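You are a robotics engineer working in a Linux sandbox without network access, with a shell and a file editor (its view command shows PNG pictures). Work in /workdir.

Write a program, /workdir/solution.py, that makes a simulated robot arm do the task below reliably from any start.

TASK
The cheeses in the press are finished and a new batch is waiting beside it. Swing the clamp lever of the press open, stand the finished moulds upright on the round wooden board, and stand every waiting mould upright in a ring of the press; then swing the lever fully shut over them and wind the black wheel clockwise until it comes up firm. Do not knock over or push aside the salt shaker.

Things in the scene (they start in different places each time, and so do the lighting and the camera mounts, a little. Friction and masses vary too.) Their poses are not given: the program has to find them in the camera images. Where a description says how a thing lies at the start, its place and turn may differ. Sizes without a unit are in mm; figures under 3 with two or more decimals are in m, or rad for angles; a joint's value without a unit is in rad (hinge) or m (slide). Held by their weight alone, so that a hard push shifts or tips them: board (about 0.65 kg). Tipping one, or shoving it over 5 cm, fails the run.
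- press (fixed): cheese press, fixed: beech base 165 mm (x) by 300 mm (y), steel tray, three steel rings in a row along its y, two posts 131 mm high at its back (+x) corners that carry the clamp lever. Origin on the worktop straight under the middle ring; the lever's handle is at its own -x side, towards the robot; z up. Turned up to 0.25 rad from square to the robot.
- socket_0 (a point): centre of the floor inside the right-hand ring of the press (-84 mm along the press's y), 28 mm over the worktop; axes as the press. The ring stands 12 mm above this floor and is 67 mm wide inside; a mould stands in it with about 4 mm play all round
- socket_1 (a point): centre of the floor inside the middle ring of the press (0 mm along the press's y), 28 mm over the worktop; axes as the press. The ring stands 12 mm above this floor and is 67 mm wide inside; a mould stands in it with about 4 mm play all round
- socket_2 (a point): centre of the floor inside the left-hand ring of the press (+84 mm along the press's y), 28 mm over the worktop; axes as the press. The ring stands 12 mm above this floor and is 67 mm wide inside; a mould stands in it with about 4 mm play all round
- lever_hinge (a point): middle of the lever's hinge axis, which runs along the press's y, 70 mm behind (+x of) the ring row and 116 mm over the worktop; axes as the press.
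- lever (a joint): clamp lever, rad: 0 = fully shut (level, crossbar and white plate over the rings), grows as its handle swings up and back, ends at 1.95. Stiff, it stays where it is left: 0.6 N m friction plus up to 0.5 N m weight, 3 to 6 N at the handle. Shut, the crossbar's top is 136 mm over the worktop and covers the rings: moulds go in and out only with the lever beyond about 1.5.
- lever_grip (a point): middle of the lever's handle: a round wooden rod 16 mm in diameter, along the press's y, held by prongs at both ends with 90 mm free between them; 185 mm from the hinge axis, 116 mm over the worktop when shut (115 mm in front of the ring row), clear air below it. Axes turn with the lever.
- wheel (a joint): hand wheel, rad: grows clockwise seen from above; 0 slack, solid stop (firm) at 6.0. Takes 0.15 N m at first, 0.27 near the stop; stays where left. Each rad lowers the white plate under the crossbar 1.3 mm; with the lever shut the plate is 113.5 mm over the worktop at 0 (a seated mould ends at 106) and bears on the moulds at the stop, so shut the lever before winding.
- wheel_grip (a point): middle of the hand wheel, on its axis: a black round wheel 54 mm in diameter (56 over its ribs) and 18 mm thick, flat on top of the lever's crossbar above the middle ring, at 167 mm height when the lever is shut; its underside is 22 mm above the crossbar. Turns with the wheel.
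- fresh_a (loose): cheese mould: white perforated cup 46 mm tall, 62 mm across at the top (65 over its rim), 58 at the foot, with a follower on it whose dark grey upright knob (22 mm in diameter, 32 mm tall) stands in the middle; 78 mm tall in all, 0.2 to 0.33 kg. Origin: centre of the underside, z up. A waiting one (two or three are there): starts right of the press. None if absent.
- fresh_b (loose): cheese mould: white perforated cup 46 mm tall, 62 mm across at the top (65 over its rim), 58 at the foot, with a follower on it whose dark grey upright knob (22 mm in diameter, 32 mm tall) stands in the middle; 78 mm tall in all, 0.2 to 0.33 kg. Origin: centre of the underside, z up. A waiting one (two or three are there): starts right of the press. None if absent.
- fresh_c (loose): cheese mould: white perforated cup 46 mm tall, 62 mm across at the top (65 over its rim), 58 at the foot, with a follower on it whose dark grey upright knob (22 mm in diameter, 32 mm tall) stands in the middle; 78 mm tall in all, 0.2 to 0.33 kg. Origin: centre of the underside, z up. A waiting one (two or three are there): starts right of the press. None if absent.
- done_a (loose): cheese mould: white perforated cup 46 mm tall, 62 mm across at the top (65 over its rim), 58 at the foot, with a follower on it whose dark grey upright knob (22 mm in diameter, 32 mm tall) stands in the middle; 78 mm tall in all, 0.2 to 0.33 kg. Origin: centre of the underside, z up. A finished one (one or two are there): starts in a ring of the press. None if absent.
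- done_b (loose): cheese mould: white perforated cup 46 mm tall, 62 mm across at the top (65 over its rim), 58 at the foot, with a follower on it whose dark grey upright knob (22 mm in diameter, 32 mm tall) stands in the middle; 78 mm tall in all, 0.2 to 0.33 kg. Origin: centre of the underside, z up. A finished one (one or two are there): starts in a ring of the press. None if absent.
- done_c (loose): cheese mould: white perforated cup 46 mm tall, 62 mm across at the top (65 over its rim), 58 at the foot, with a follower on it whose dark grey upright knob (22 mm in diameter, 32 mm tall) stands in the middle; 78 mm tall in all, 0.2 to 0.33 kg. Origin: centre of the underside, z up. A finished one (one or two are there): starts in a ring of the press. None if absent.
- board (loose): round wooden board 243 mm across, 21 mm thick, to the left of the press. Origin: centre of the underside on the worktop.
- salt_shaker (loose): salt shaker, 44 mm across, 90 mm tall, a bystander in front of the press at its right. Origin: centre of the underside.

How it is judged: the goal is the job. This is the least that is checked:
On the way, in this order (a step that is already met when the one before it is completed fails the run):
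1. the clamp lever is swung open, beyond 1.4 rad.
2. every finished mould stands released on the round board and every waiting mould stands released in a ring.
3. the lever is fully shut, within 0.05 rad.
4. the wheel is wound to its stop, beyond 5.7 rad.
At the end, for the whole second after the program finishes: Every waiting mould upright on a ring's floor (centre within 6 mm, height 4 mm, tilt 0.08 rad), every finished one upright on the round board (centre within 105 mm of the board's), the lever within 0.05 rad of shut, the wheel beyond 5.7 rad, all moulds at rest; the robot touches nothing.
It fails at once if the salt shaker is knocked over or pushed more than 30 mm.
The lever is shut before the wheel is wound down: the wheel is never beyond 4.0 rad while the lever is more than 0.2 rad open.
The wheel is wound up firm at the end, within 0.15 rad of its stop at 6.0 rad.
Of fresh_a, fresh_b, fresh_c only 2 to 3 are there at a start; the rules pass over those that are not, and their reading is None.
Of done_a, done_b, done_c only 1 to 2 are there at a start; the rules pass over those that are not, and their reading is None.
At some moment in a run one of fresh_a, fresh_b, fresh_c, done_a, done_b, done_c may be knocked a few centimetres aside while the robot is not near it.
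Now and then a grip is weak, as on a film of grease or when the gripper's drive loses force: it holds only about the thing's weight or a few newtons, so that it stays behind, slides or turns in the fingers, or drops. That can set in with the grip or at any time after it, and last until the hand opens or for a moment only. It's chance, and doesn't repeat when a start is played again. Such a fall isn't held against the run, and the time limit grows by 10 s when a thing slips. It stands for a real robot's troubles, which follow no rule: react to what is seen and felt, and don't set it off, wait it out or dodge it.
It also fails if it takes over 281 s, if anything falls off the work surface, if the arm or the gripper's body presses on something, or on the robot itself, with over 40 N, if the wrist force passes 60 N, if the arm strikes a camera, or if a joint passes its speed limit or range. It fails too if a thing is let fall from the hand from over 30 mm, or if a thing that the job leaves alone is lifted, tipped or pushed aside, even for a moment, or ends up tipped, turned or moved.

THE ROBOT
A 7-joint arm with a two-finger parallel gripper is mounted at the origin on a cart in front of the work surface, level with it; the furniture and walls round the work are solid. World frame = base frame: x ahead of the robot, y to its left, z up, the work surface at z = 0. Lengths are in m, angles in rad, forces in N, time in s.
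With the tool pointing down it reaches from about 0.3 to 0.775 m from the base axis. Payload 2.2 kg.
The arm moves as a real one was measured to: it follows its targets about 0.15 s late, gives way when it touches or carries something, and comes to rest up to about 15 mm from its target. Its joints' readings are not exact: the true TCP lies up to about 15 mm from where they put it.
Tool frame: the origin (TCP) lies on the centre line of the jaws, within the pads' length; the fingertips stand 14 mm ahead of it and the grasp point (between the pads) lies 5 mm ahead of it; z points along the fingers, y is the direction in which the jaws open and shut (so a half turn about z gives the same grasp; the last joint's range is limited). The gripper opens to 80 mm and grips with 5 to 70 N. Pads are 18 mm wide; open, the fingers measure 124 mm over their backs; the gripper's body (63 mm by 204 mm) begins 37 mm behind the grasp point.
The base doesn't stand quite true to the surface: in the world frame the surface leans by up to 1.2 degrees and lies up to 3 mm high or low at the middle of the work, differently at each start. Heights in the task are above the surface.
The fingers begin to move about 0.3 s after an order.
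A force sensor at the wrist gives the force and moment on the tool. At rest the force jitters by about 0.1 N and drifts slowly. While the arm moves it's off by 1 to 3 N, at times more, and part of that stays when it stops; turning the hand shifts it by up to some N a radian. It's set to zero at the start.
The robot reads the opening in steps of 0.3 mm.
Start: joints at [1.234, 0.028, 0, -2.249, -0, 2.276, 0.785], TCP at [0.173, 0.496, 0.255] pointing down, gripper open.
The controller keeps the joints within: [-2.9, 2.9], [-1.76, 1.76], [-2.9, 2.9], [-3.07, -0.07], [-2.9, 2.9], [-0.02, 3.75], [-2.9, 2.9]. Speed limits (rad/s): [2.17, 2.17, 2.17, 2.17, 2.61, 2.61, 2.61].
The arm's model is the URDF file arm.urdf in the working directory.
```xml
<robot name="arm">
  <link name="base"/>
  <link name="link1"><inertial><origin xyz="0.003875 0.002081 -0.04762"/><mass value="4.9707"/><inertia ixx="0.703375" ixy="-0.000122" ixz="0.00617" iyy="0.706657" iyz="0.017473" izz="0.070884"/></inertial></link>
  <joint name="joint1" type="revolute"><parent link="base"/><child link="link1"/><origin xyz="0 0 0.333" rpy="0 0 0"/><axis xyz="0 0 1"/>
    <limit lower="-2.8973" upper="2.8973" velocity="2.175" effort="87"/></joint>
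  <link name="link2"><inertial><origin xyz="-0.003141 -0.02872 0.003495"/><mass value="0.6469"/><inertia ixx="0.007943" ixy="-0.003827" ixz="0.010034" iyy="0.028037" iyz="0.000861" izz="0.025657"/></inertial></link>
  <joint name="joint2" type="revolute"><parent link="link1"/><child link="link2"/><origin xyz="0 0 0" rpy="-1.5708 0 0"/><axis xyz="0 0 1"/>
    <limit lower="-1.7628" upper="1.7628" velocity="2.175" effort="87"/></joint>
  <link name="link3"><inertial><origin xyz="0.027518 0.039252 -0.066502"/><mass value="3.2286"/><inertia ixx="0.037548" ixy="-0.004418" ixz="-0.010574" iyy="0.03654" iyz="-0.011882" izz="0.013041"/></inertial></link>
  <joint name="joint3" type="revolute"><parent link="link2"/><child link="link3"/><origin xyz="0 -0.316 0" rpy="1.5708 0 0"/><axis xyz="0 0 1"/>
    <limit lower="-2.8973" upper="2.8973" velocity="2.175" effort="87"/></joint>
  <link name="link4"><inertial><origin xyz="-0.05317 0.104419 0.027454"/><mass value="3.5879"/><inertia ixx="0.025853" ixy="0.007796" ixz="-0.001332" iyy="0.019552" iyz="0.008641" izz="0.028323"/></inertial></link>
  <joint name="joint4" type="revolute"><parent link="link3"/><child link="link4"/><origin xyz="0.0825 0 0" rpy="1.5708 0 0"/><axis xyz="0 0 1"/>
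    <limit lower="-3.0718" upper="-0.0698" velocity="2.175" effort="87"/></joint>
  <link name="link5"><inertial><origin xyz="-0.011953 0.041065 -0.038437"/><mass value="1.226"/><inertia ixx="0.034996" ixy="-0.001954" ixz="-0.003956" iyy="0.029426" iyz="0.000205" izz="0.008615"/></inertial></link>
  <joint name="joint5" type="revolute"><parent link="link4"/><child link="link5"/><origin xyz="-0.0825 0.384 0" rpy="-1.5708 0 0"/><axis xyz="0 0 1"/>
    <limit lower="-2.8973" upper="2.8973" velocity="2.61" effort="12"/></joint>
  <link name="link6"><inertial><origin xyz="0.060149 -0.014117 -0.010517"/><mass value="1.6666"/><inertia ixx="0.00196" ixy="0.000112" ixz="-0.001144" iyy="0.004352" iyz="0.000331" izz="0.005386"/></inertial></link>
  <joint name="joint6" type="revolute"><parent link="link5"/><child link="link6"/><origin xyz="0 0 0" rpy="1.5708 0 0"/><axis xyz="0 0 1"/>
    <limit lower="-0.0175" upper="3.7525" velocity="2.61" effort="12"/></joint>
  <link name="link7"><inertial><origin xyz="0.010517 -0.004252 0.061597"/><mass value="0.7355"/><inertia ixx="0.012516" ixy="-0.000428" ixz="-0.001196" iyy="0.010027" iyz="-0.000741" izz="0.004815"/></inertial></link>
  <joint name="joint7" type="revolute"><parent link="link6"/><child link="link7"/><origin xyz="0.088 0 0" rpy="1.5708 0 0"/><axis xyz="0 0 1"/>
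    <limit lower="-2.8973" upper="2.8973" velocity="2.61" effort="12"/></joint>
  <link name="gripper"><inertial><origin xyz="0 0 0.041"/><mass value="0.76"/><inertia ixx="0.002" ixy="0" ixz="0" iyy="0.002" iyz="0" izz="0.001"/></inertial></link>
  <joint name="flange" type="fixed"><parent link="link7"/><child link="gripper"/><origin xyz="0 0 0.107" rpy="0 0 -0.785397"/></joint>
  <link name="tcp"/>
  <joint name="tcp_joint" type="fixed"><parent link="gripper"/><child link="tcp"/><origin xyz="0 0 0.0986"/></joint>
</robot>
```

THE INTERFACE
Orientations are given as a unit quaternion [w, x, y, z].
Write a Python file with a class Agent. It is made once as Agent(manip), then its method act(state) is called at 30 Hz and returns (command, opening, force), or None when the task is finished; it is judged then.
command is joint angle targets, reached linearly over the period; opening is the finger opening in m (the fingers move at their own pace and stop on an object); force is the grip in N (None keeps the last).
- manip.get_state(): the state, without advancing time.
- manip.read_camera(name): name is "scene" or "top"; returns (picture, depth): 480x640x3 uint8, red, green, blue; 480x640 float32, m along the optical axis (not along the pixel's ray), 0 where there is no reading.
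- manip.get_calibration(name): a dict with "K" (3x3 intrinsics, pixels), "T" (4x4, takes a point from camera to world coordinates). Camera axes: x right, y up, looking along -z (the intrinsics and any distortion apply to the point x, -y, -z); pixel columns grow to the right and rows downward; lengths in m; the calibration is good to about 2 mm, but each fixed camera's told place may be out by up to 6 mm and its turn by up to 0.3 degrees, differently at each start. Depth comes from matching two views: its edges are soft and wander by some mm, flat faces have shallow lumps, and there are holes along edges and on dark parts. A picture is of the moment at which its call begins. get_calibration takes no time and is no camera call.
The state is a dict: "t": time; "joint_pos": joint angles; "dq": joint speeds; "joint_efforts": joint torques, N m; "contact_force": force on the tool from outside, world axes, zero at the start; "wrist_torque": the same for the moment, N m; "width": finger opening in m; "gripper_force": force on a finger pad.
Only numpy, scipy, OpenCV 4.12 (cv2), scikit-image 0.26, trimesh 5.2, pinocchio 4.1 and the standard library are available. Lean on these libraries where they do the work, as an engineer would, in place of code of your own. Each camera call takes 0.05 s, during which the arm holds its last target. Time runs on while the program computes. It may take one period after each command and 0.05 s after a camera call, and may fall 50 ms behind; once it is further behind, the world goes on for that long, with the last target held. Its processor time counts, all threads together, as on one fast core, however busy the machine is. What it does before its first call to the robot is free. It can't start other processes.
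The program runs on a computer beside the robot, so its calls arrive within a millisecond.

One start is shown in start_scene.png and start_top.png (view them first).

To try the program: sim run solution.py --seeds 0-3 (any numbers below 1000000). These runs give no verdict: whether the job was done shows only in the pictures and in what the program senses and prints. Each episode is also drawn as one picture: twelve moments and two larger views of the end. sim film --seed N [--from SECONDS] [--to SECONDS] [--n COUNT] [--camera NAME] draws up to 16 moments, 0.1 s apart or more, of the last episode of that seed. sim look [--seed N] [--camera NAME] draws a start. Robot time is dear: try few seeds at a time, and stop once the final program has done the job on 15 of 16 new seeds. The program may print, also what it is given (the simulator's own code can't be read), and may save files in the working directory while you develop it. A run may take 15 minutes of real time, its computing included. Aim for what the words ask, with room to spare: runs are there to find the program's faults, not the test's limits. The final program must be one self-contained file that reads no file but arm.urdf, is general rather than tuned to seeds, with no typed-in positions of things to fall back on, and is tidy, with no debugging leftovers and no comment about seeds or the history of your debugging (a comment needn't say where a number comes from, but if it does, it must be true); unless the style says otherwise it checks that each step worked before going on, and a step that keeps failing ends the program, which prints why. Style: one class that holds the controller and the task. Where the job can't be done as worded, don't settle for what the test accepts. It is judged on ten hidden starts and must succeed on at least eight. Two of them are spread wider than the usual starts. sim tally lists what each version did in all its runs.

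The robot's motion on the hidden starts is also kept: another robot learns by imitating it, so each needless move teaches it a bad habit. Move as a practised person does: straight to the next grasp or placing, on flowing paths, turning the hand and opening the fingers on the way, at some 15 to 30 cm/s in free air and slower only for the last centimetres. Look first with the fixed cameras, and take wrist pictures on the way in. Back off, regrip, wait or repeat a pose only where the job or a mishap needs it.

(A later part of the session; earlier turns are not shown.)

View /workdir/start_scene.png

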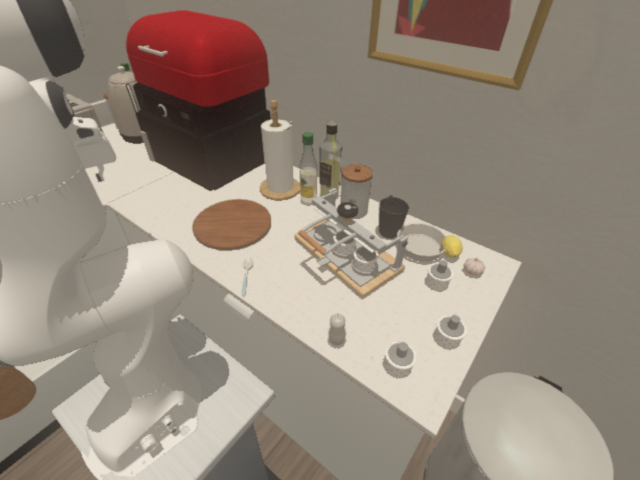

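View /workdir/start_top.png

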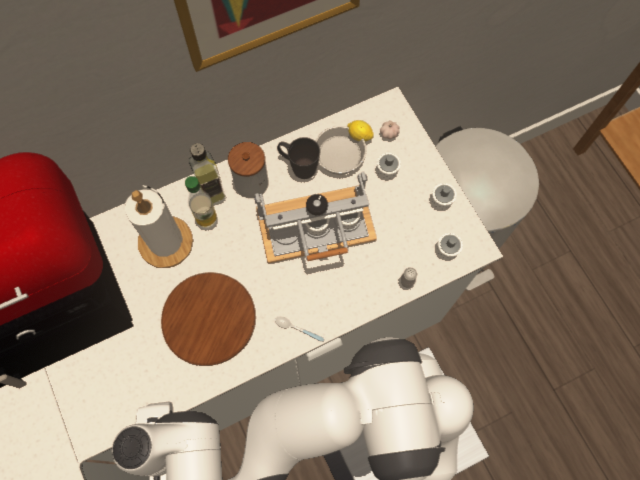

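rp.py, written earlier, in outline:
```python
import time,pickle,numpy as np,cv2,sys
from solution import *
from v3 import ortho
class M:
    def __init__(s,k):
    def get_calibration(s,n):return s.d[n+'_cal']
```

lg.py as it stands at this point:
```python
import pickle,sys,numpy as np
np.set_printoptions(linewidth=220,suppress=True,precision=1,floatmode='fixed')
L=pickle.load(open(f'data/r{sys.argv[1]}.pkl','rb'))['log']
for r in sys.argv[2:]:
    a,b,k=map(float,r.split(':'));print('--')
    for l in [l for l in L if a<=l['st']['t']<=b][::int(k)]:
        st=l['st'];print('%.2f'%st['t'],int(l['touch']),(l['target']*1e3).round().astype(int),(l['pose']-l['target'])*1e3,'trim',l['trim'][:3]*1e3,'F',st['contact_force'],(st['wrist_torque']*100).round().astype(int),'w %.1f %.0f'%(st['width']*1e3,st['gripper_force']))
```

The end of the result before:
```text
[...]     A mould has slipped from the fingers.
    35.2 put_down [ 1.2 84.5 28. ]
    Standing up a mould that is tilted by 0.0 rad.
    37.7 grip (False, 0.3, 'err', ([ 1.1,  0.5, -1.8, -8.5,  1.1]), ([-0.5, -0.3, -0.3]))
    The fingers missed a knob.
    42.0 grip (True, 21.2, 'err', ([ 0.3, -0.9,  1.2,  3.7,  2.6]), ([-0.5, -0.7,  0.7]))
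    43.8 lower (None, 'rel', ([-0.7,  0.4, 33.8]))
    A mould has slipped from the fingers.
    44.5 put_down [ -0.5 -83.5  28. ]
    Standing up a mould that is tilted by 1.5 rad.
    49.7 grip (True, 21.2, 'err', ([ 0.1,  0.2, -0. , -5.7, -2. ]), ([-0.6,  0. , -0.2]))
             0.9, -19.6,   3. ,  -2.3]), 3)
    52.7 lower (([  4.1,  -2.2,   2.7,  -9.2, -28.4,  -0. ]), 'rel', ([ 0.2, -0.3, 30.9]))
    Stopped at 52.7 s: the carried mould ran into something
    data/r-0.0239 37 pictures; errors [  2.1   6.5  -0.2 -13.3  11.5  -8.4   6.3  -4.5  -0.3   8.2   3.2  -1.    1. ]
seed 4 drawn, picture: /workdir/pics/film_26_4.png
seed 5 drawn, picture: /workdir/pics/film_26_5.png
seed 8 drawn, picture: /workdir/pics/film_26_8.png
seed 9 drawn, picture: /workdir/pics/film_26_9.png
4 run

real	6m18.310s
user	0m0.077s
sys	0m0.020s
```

```bash
cd /workdir; export OMP_NUM_THREADS=1 OPENBLAS_NUM_THREADS=1; cat > fr.py <<'E'
from rp import *
T=[]
for arg in sys.argv[2:]:
  k,ts=arg.split(':');m=M(k);a=Agent(m);a.survey()
  for t in ts.split(','):
    n='top' if t[-1]=='t' else 'scene';t=float(t.rstrip('t'))
    i=min((i for i,f in enumerate(m.F) if f['name']==n),key=lambda i:abs(m.F[i]['st']['t']-t));m.i=i;v=a.picture(n)
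    u=a.project(v,np.array([.48,0.03,.03]))[0].astype(int)-[130,90];I=cv2.resize(v.colour[u[1]:u[1]+180,u[0]:u[0]+260,::-1],None,fx=2.5,fy=2.5,interpolation=cv2.INTER_CUBIC)
    for p in m.F[min(i+1,len(m.F)-1)]['moulds']:cv2.circle(I,tuple(((a.project(v,p+[0,0,.046])[0]-u+.5)*2.5).astype(int).tolist()),3,(0,0,255),-1)
    cv2.putText(I,'%s #%d %.1f'%(k,i,m.F[i]['st']['t']),(3,15),0,.6,(0,0,255));T.append(I)
T+=[T[0]*0]*(-len(T)%3);cv2.imwrite(sys.argv[1],np.vstack([np.hstack(T[i:i+3]) for i in range(0,len(T),3)]))
E
python3 fr.py pics/a.png 0.0009:27,28.5,30,41.6 -0.0435:13.5,16,19,28,30,37,54.5,60.7; python3 fr.py pics/b.png -0.0336:19,19t,22.5,24 -0.0239:35.3,38.3,40,45,46,48,48t; python3 lg.py -0.0435 14:20:6 35:36.1:2;  python3 lg.py 0.0009 30.4:31.5:2; python3 lg.py -0.0239 35.5:37.7:8 51.7:52.7:3
```

View /workdir/pics/a.png

View /workdir/pics/b.png

```text
--
14.03 0 [438 368 199 -96   0] [ -1.9  -0.1  -0.8 -10.8  -6.7] trim [-0.8 -1.1  0.0] F [ 0.7 -0.4 -0.1] [ 0 -6 -3] w 50.1 0
14.22 0 [441 360 195   1   0] [ -2.3   6.9   3.3 -66.9   0.6] trim [-0.6 -1.1  0.1] F [0.5 1.4 0.7] [ 9 -4 -4] w 50.1 0
14.43 0 [448 339 184 235   0] [  -2.7   10.9    5.4 -123.7    4.2] trim [-0.6 -1.2  0.1] F [ 2.4 -0.1  0.5] [ 2 -4 -3] w 50.1 0
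14.62 0 [456 316 172 506   0] [  -3.2   10.5    6.0 -125.9    5.5] trim [-0.6 -1.1  0.2] F [ 1.4 -0.4  0.6] [-3 -4  0] w 50.1 0
14.82 0 [463 292 159 776   0] [  -4.0   11.6    6.9 -128.4    6.7] trim [-0.7 -1.1  0.1] F [ 0.2 -0.9  0.5] [-1 -1  0] w 50.1 0
15.03 0 [ 471  268  147 1046    0] [  -3.6   11.4    6.4 -129.3    6.7] trim [-0.7 -1.0  0.1] F [1.0 1.4 0.2] [-3 -1  1] w 50.1 0
15.22 0 [ 479  245  134 1316    0] [  -3.4   11.3    6.3 -129.7    6.6] trim [-0.7 -1.0  0.1] F [-1.6 -0.3 -0.0] [-5  1  0] w 50.1 0
15.43 0 [ 487  221  122 1586    0] [  -3.6   11.3    6.4 -130.0    6.1] trim [-0.7 -1.0  0.1] F [0.8 0.4 0.1] [-6  1  0] w 50.1 0
15.62 0 [ 496  191  106 1923    0] [  -5.4   17.1    9.8 -196.9    5.3] trim [-0.7 -1.0  0.1] F [-0.2 -0.9 -1.2] [-7  2  0] w 50.1 0
15.88 0 [ 502  174   86 2124    0] [ -2.3   9.3  14.3 -93.7   4.6] trim [-0.7 -1.0 -0.0] F [ 0.3 -0.7  0.4] [-4  1  4] w 50.1 0
16.07 0 [ 503  170   58 2165    0] [-0.5 -1.6 14.8 -7.3  3.2] trim [-0.7 -1.0 -0.2] F [ 0.0 -1.7  0.6] [-18  -1   2] w 50.1 0
16.27 0 [ 503  170   43 2166    0] [-0.2 -1.0  1.6 -1.4  2.4] trim [-0.7 -0.7  0.1] F [ 0.4 -0.7 -1.4] [-7  1  0] w 50.1 0
16.48 0 [ 503  170   42 2166    0] [ 1.5  0.1  1.9 -0.8  7.5] trim [-0.9 -0.6  0.0] F [-0.0 -0.7  0.1] [-11   1   1] w 50.1 0
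16.77 0 [ 503  170   44 2166    0] [ 1.2 -0.1 -1.2 -0.8  6.4] trim [-1.2 -0.6 -0.3] F [ 0.1 -0.3  0.9] [-6 -9  0] w 50.1 0
16.98 0 [ 503  170   70 2166    0] [  0.3  -0.2 -21.1  -0.8  -2.1] trim [-1.3 -0.6 -0.1] F [ 0.4 -0.4 -0.7] [-9  1  0] w 50.1 0
17.18 0 [ 503  170  121 2166    0] [  1.8   1.1 -31.9  -0.8  -4.4] trim [-1.4 -0.6  0.3] F [ 1.9 -1.8 -1.3] [-9 -4  0] w 50.1 0
17.38 0 [ 503  170  173 2166    0] [  0.6   2.0 -22.2  -0.8  -3.8] trim [-1.5 -0.7  0.3] F [-0.1 -0.5  3.0] [-8 -3  1] w 50.1 0
17.57 0 [ 503  170  198 2166    0] [-1.4  1.5 -6.2 -2.0 -2.0] trim [-1.4 -1.0 -0.0] F [-1.1 -1.0  1.7] [-7 -2  0] w 50.1 0
17.77 0 [ 503  170  200 2166    0] [-1.5  0.8 -0.7 -3.5 -2.3] trim [-1.0 -1.2 -0.1] F [ 0.4 -0.2  0.1] [ -8 -11   1] w 50.1 0
18.32 0 [ 503  170  198 2166    0] [-1.6  0.7 -0.1 -3.7 -3.4] trim [-0.7 -1.4  0.2] F [-0.3 -0.5 -0.2] [-8 -1  1] w 50.1 0
18.52 0 [ 504  170  178 2166    0] [-0.6  0.8 16.4 -4.0  1.0] trim [-0.4 -1.5  0.2] F [ 0.7 -1.4  1.1] [-9 -2  0] w 50.1 0
18.77 0 [ 504  170  115 2169    0] [-1.7 -0.4 29.2 -1.3  2.0] trim [-0.4 -1.5 -0.0] F [ 0.9 -1.2 -0.9] [-12   3   1] w 50.1 0
18.97 0 [ 504  170   66 2170    0] [-1.1 -1.2 22.1 -1.6  1.6] trim [-0.3 -1.5 -0.1] F [-0.5  0.5 -0.4] [-11   2   1] w 50.1 0
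19.17 0 [ 504  170   44 2170    0] [ 0.9 -1.3  3.9 -1.6  0.2] trim [-0.3 -1.3  0.3] F [-0.8 -0.5 -1.7] [-9  0  0] w 50.1 0
19.37 0 [ 504  170   42 2170    0] [ 2.4 -0.8  2.3 -1.4  3.6] trim [-0.8 -1.0  0.3] F [ 0.1 -0.4 -0.3] [-9 -2  1] w 50.1 0
19.72 0 [ 504  170   43 2170    0] [ 1.7 -0.9  0.7 -1.1  2.3] trim [-1.2 -0.8 -0.2] F [ 1.1 -0.5  1.1] [ -7 -26   0] w 50.1 1
19.92 0 [ 504  170   63 2170    0] [  0.9  -0.9 -17.1  -0.8  -1.6] trim [-1.5 -0.7 -0.2] F [ 0.3 -0.8 -1.6] [-10   1   1] w 50.1 0
--
35.01 0 [ 457  302  144 -102    0] [  7.9 -25.5   1.5   6.9  -1.5] trim [-1.4  0.3  1.1] F [ 1.3  0.4 -3.6] [ 1 -8  0] w 21.2 45
35.08 0 [ 451  319  144 -102    0] [  7.9 -25.6   1.5   6.8  -1.8] trim [-1.4  0.3  1.1] F [ 0.4  0.0 -4.3] [ 1 -7 -1] w 21.2 45
35.14 0 [ 445  337  144 -102    0] [  7.8 -25.6   1.7   6.7  -2.0] trim [-1.4  0.3  1.0] F [ 0.4  0.9 -2.2] [ 1 -7 -2] w 21.2 45
35.26 0 [ 435  367  141 -102    0] [  7.4 -24.6   4.2   6.5  -2.1] trim [-1.3  0.3  1.0] F [ 1.0 -1.1 -2.1] [ 5 -6 -1] w 21.2 45
35.33 0 [ 431  381  137 -102    0] [  6.8 -23.2   7.5   7.1  -2.5] trim [-1.3  0.3  1.0] F [ 0.8 -0.6 -2.7] [-4 -5  1] w 21.2 45
35.39 0 [ 427  392  131 -102    0] [  5.5 -18.6  11.2   6.3  -1.8] trim [-1.3  0.3  0.9] F [ 1.4  0.6 -0.7] [ 12 -18  -1] w 21.2 45
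35.46 0 [ 425  398  124 -102    0] [  2.9 -11.0  13.9   6.9  -1.3] trim [-1.3  0.3  0.8] F [0.8 1.5 0.3] [13  3 -2] w 23.2 0
35.52 0 [ 424  401  115 -102    0] [ 0.8 -3.7 16.0  8.0  1.1] trim [-1.2  0.2  0.6] F [0.4 0.7 0.3] [18  0 -2] w 28.9 0
35.59 0 [ 424  403  107 -102    0] [-0.4  0.7 16.4  8.3  1.9] trim [-1.2  0.1  0.5] F [-0.8  0.5  0.6] [14 -1 -1] w 35.3 0
35.66 0 [ 423  403  101 -102    0] [-0.6  1.8 13.5  8.0  1.8] trim [-1.1 -0.0  0.3] F [-0.8  0.0 -0.2] [ 8 -2  0] w 39.0 0
35.73 0 [ 423  403   97 -102    0] [-0.2  1.0  8.4  7.9  1.3] trim [-1.1 -0.1  0.2] F [ 0.5 -0.3  0.2] [ -4 -10   2] w 36.3 0
35.79 1 [ 423  403   94 -102    0] [0.0 0.2 4.6 7.0 0.9] trim [-1.1 -0.1  0.2] F [ 0.8 -0.5 -1.4] [-3 -7 -2] w 30.6 0
35.86 1 [ 423  403   92 -102    0] [-0.0  0.1  4.2  6.9  1.1] trim [-1.1 -0.1  0.2] F [ 0.6 -0.1 -0.8] [ 2 -4 -2] w 24.2 0
35.92 1 [ 423  403   89 -102    0] [0.0 0.1 6.0 6.9 1.7] trim [-1.1 -0.1  0.2] F [ 0.8 -0.5  0.2] [ -9 -13   0] w 17.8 0
35.99 0 [ 423  403   88 -102    0] [0.1 0.1 6.5 6.9 2.1] trim [-1.1 -0.1  0.0] F [ 0.4 -0.4  0.4] [ 1 -5 -1] w 11.1 0
36.06 0 [ 423  403   88 -102    0] [0.0 0.1 4.8 6.9 2.1] trim [-1.1 -0.1 -0.4] F [ 1.1 -0.0  0.1] [-3 -8 -2] w 4.4 0
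--
30.40 0 [390 122  68 195   0] [ 2.0 -0.2  0.1 -1.2 -2.1] trim [-1.7  0.1  0.8] F [ 0.1  0.8 -0.2] [ 3 -2  0] w 50.1 0
30.47 0 [390 122  68 195   0] [ 1.5 -0.3 -0.2 -1.2 -3.0] trim [-1.8  0.1  0.8] F [ 0.4  0.9 -0.2] [ 3 -2 -1] w 50.1 0
30.53 0 [390 122  68 195   0] [ 1.0 -0.5 -0.5 -1.2 -4.1] trim [-1.9  0.2  0.8] F [-0.2  0.5 -0.0] [ 2 -1 -1] w 50.1 0
30.60 0 [390 122  68 195   0] [ 0.7 -0.6 -0.6 -1.2 -4.7] trim [-2.0  0.2  0.9] F [0.1 0.7 0.1] [ 2 -2 -1] w 50.1 0
30.67 0 [390 122  68 195   0] [ 0.6 -0.6 -0.7 -1.2 -4.8] trim [-2.0  0.3  0.9] F [-0.0  0.8  0.1] [ 3 -2 -1] w 46.7 0
30.73 0 [390 122  68 195   0] [ 0.6 -0.6 -0.7 -1.1 -4.8] trim [-2.1  0.3  1.0] F [-0.0  0.9  0.2] [ 3 -2  0] w 40.7 0
30.80 0 [390 122  68 195   0] [ 0.6 -0.6 -0.7 -1.0 -4.8] trim [-2.1  0.3  1.0] F [0.0 0.8 0.2] [ 3 -2 -1] w 34.3 0
30.87 1 [390 122  68 195   0] [ 0.6 -0.5 -0.7 -0.9 -4.8] trim [-2.1  0.4  1.1] F [ 0.7 -0.8  1.4] [-30 -14  -1] w 27.6 1
30.93 1 [390 122  68 195   0] [ 0.7 -0.4 -0.5 -0.7 -4.0] trim [-2.1  0.4  1.1] F [1.2 1.2 3.0] [25 -9  1] w 22.2 43
31.00 1 [390 122  68 195   0] [ 0.8 -0.2 -0.2 -0.4 -3.3] trim [-2.1  0.4  1.1] F [-0.3  0.3  0.8] [ 4  0 -1] w 21.8 42
31.07 0 [390 122  68 195   0] [ 0.8 -0.2 -0.4 -0.4 -3.3] trim [-2.2  0.4  1.1] F [-0.1  0.4  0.6] [ 5 -1 -1] w 21.8 42
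31.13 0 [390 122  69 195   0] [ 0.9 -0.0 -1.4 -0.2 -3.0] trim [-2.2  0.4  1.1] F [ 0.3 -0.7 -1.2] [-20  -8 -10] w 21.2 37
31.20 0 [390 122  73 195   0] [ 0.8  0.0 -4.6 -0.1 -2.9] trim [-2.3  0.4  1.1] F [-0.0  0.6 -2.4] [ 5 -5  0] w 21.2 33
31.27 0 [390 122  79 195   0] [  0.8   0.0 -10.0  -0.1  -1.4] trim [-2.3  0.4  1.2] F [-0.1  0.3 -3.1] [ 4 -5  0] w 21.2 33
31.33 0 [390 122  88 195   0] [  0.5  -0.2 -15.5  -0.1  -0.9] trim [-2.4  0.4  1.3] F [-0.1  0.3 -3.1] [ 3 -2 -1] w 21.2 33
31.40 0 [390 123  98 195   0] [  0.0  -1.4 -17.5  -0.1  -0.9] trim [-2.4  0.4  1.5] F [-0.6  0.1 -4.3] [ 2 -2 -1] w 21.2 33
31.47 0 [391 127 106 195   0] [ -0.8  -4.7 -14.8   0.4  -0.2] trim [-2.4  0.4  1.6] F [-0.5  0.7 -2.7] [-6 -2 -2] w 21.2 33
--
35.52 0 [560  94 107 289   0] [-0.9  0.3  0.4  6.7 -3.3] trim [-1.6  0.4 -2.8] F [-0.4 -0.3  1.2] [ 0 -6  2] w 49.7 0
35.83 0 [560  94 135 290   0] [ -0.3   1.0 -23.8   5.4  -2.3] trim [-1.4  0.3 -2.3] F [-0.6  0.4 -2.4] [ 3 -7  2] w 50.1 0
36.10 0 [554  79 151 309   0] [  3.9   9.7   3.3 -16.0   0.1] trim [-1.5  0.0 -1.6] F [0.9 0.2 1.6] [ 6 -6  0] w 50.1 0
36.37 0 [550  68 114 323   0] [ -1.4  -1.3  16.5 -11.8   0.4] trim [-1.4  0.1 -1.7] F [-0.8 -2.0  0.7] [-12   2   1] w 50.1 0
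36.63 0 [550  68  95 323   0] [ 0.6  0.5 -2.8 -8.8  0.1] trim [-1.2  0.2 -0.6] F [-0.5 -0.8 -1.9] [ 1 -4  2] w 50.1 0
36.90 0 [550  68  94 323   0] [ 1.1  0.5 -1.9 -8.8  0.9] trim [-1.5  0.1  0.3] F [-0.9 -0.4 -0.7] [-4  8  3] w 50.1 0
37.17 0 [550  68  94 323   0] [ 1.1  0.5 -1.9 -8.8  1.0] trim [-1.9 -0.1  0.9] F [-1.2  0.2 -0.0] [ 8 10  3] w 40.7 0
37.43 1 [550  68  94 323   0] [ 1.1  0.5 -1.8 -8.5  1.1] trim [-2.0 -0.2  1.1] F [-0.7 -0.5  0.0] [-4  1  2] w 14.4 0
37.70 1 [550  68  94 323   0] [ 1.1  0.5 -1.8 -8.5  1.1] trim [-2.0 -0.2  1.1] F [-0.4 -0.6 -0.3] [-4 -1  1] w 0.3 0
--
51.73 0 [ 520 -248  120  191 -852] [  1.9  -2.0  -1.5 137.5  64.4] trim [-0.8  0.9  1.0] F [ 0.4 -0.5 -2.6] [ -79 -129    3] w 21.2 45
51.83 0 [ 518 -247  122   58 -908] [  1.9  -1.9  -1.5 136.9  64.5] trim [-0.8  0.9  1.0] F [-0.8  0.3 -3.8] [ -80 -137    2] w 21.2 45
51.92 0 [ 516 -245  124  -75 -965] [  1.9  -1.9  -1.5 136.3  64.6] trim [-0.8  0.9  0.9] F [-0.4  1.2 -3.5] [ -82 -146    2] w 21.2 45
52.02 0 [  514  -243   125  -207 -1021] [  1.9  -1.9  -0.2 134.3  64.0] trim [-0.8  1.0  0.9] F [-0.6 -0.7 -4.6] [ -83 -153    2] w 21.2 45
52.12 0 [  512  -242   122  -321 -1070] [  1.5  -1.6   4.2 115.4  55.9] trim [-0.8  1.0  0.9] F [ 0.9 -1.2 -1.7] [ -82 -156    2] w 21.2 45
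52.23 0 [  511  -241   115  -396 -1101] [-2.8  0.6  5.5 75.9 20.3] trim [-0.7  0.9  0.9] F [ 0.0 -0.7  0.9] [ -75 -141    2] w 21.2 45
52.33 0 [  510  -240   104  -431 -1116] [-14.8   6.6  -6.8  41.8 -54.4] trim [-0.0  0.6  1.6] F [ 5.2 -2.9  0.3] [ -94 -192    0] w 21.2 45
52.42 0 [  510  -240    95  -440 -1120] [ -29.0   13.7  -23.8   16.9 -134.7] trim [ 2.1 -0.4  4.0] F [-6.9  2.3 -3.0] [-17 -26   2] w 21.2 45
52.52 0 [  510  -240    91  -440 -1120] [-17.1   8.1 -11.6   3.9 -64.5] trim [ 4.4 -1.5  6.4] F [-0.0 -2.0 -5.0] [-102 -202    7] w 21.2 45
52.62 1 [  510  -240    91  -440 -1120] [-5.1  2.3  2.5  2.6  3.4] trim [ 4.4 -1.5  6.4] F [ 0.9 -1.3 -3.7] [ -91 -189    5] w 21.2 45
```

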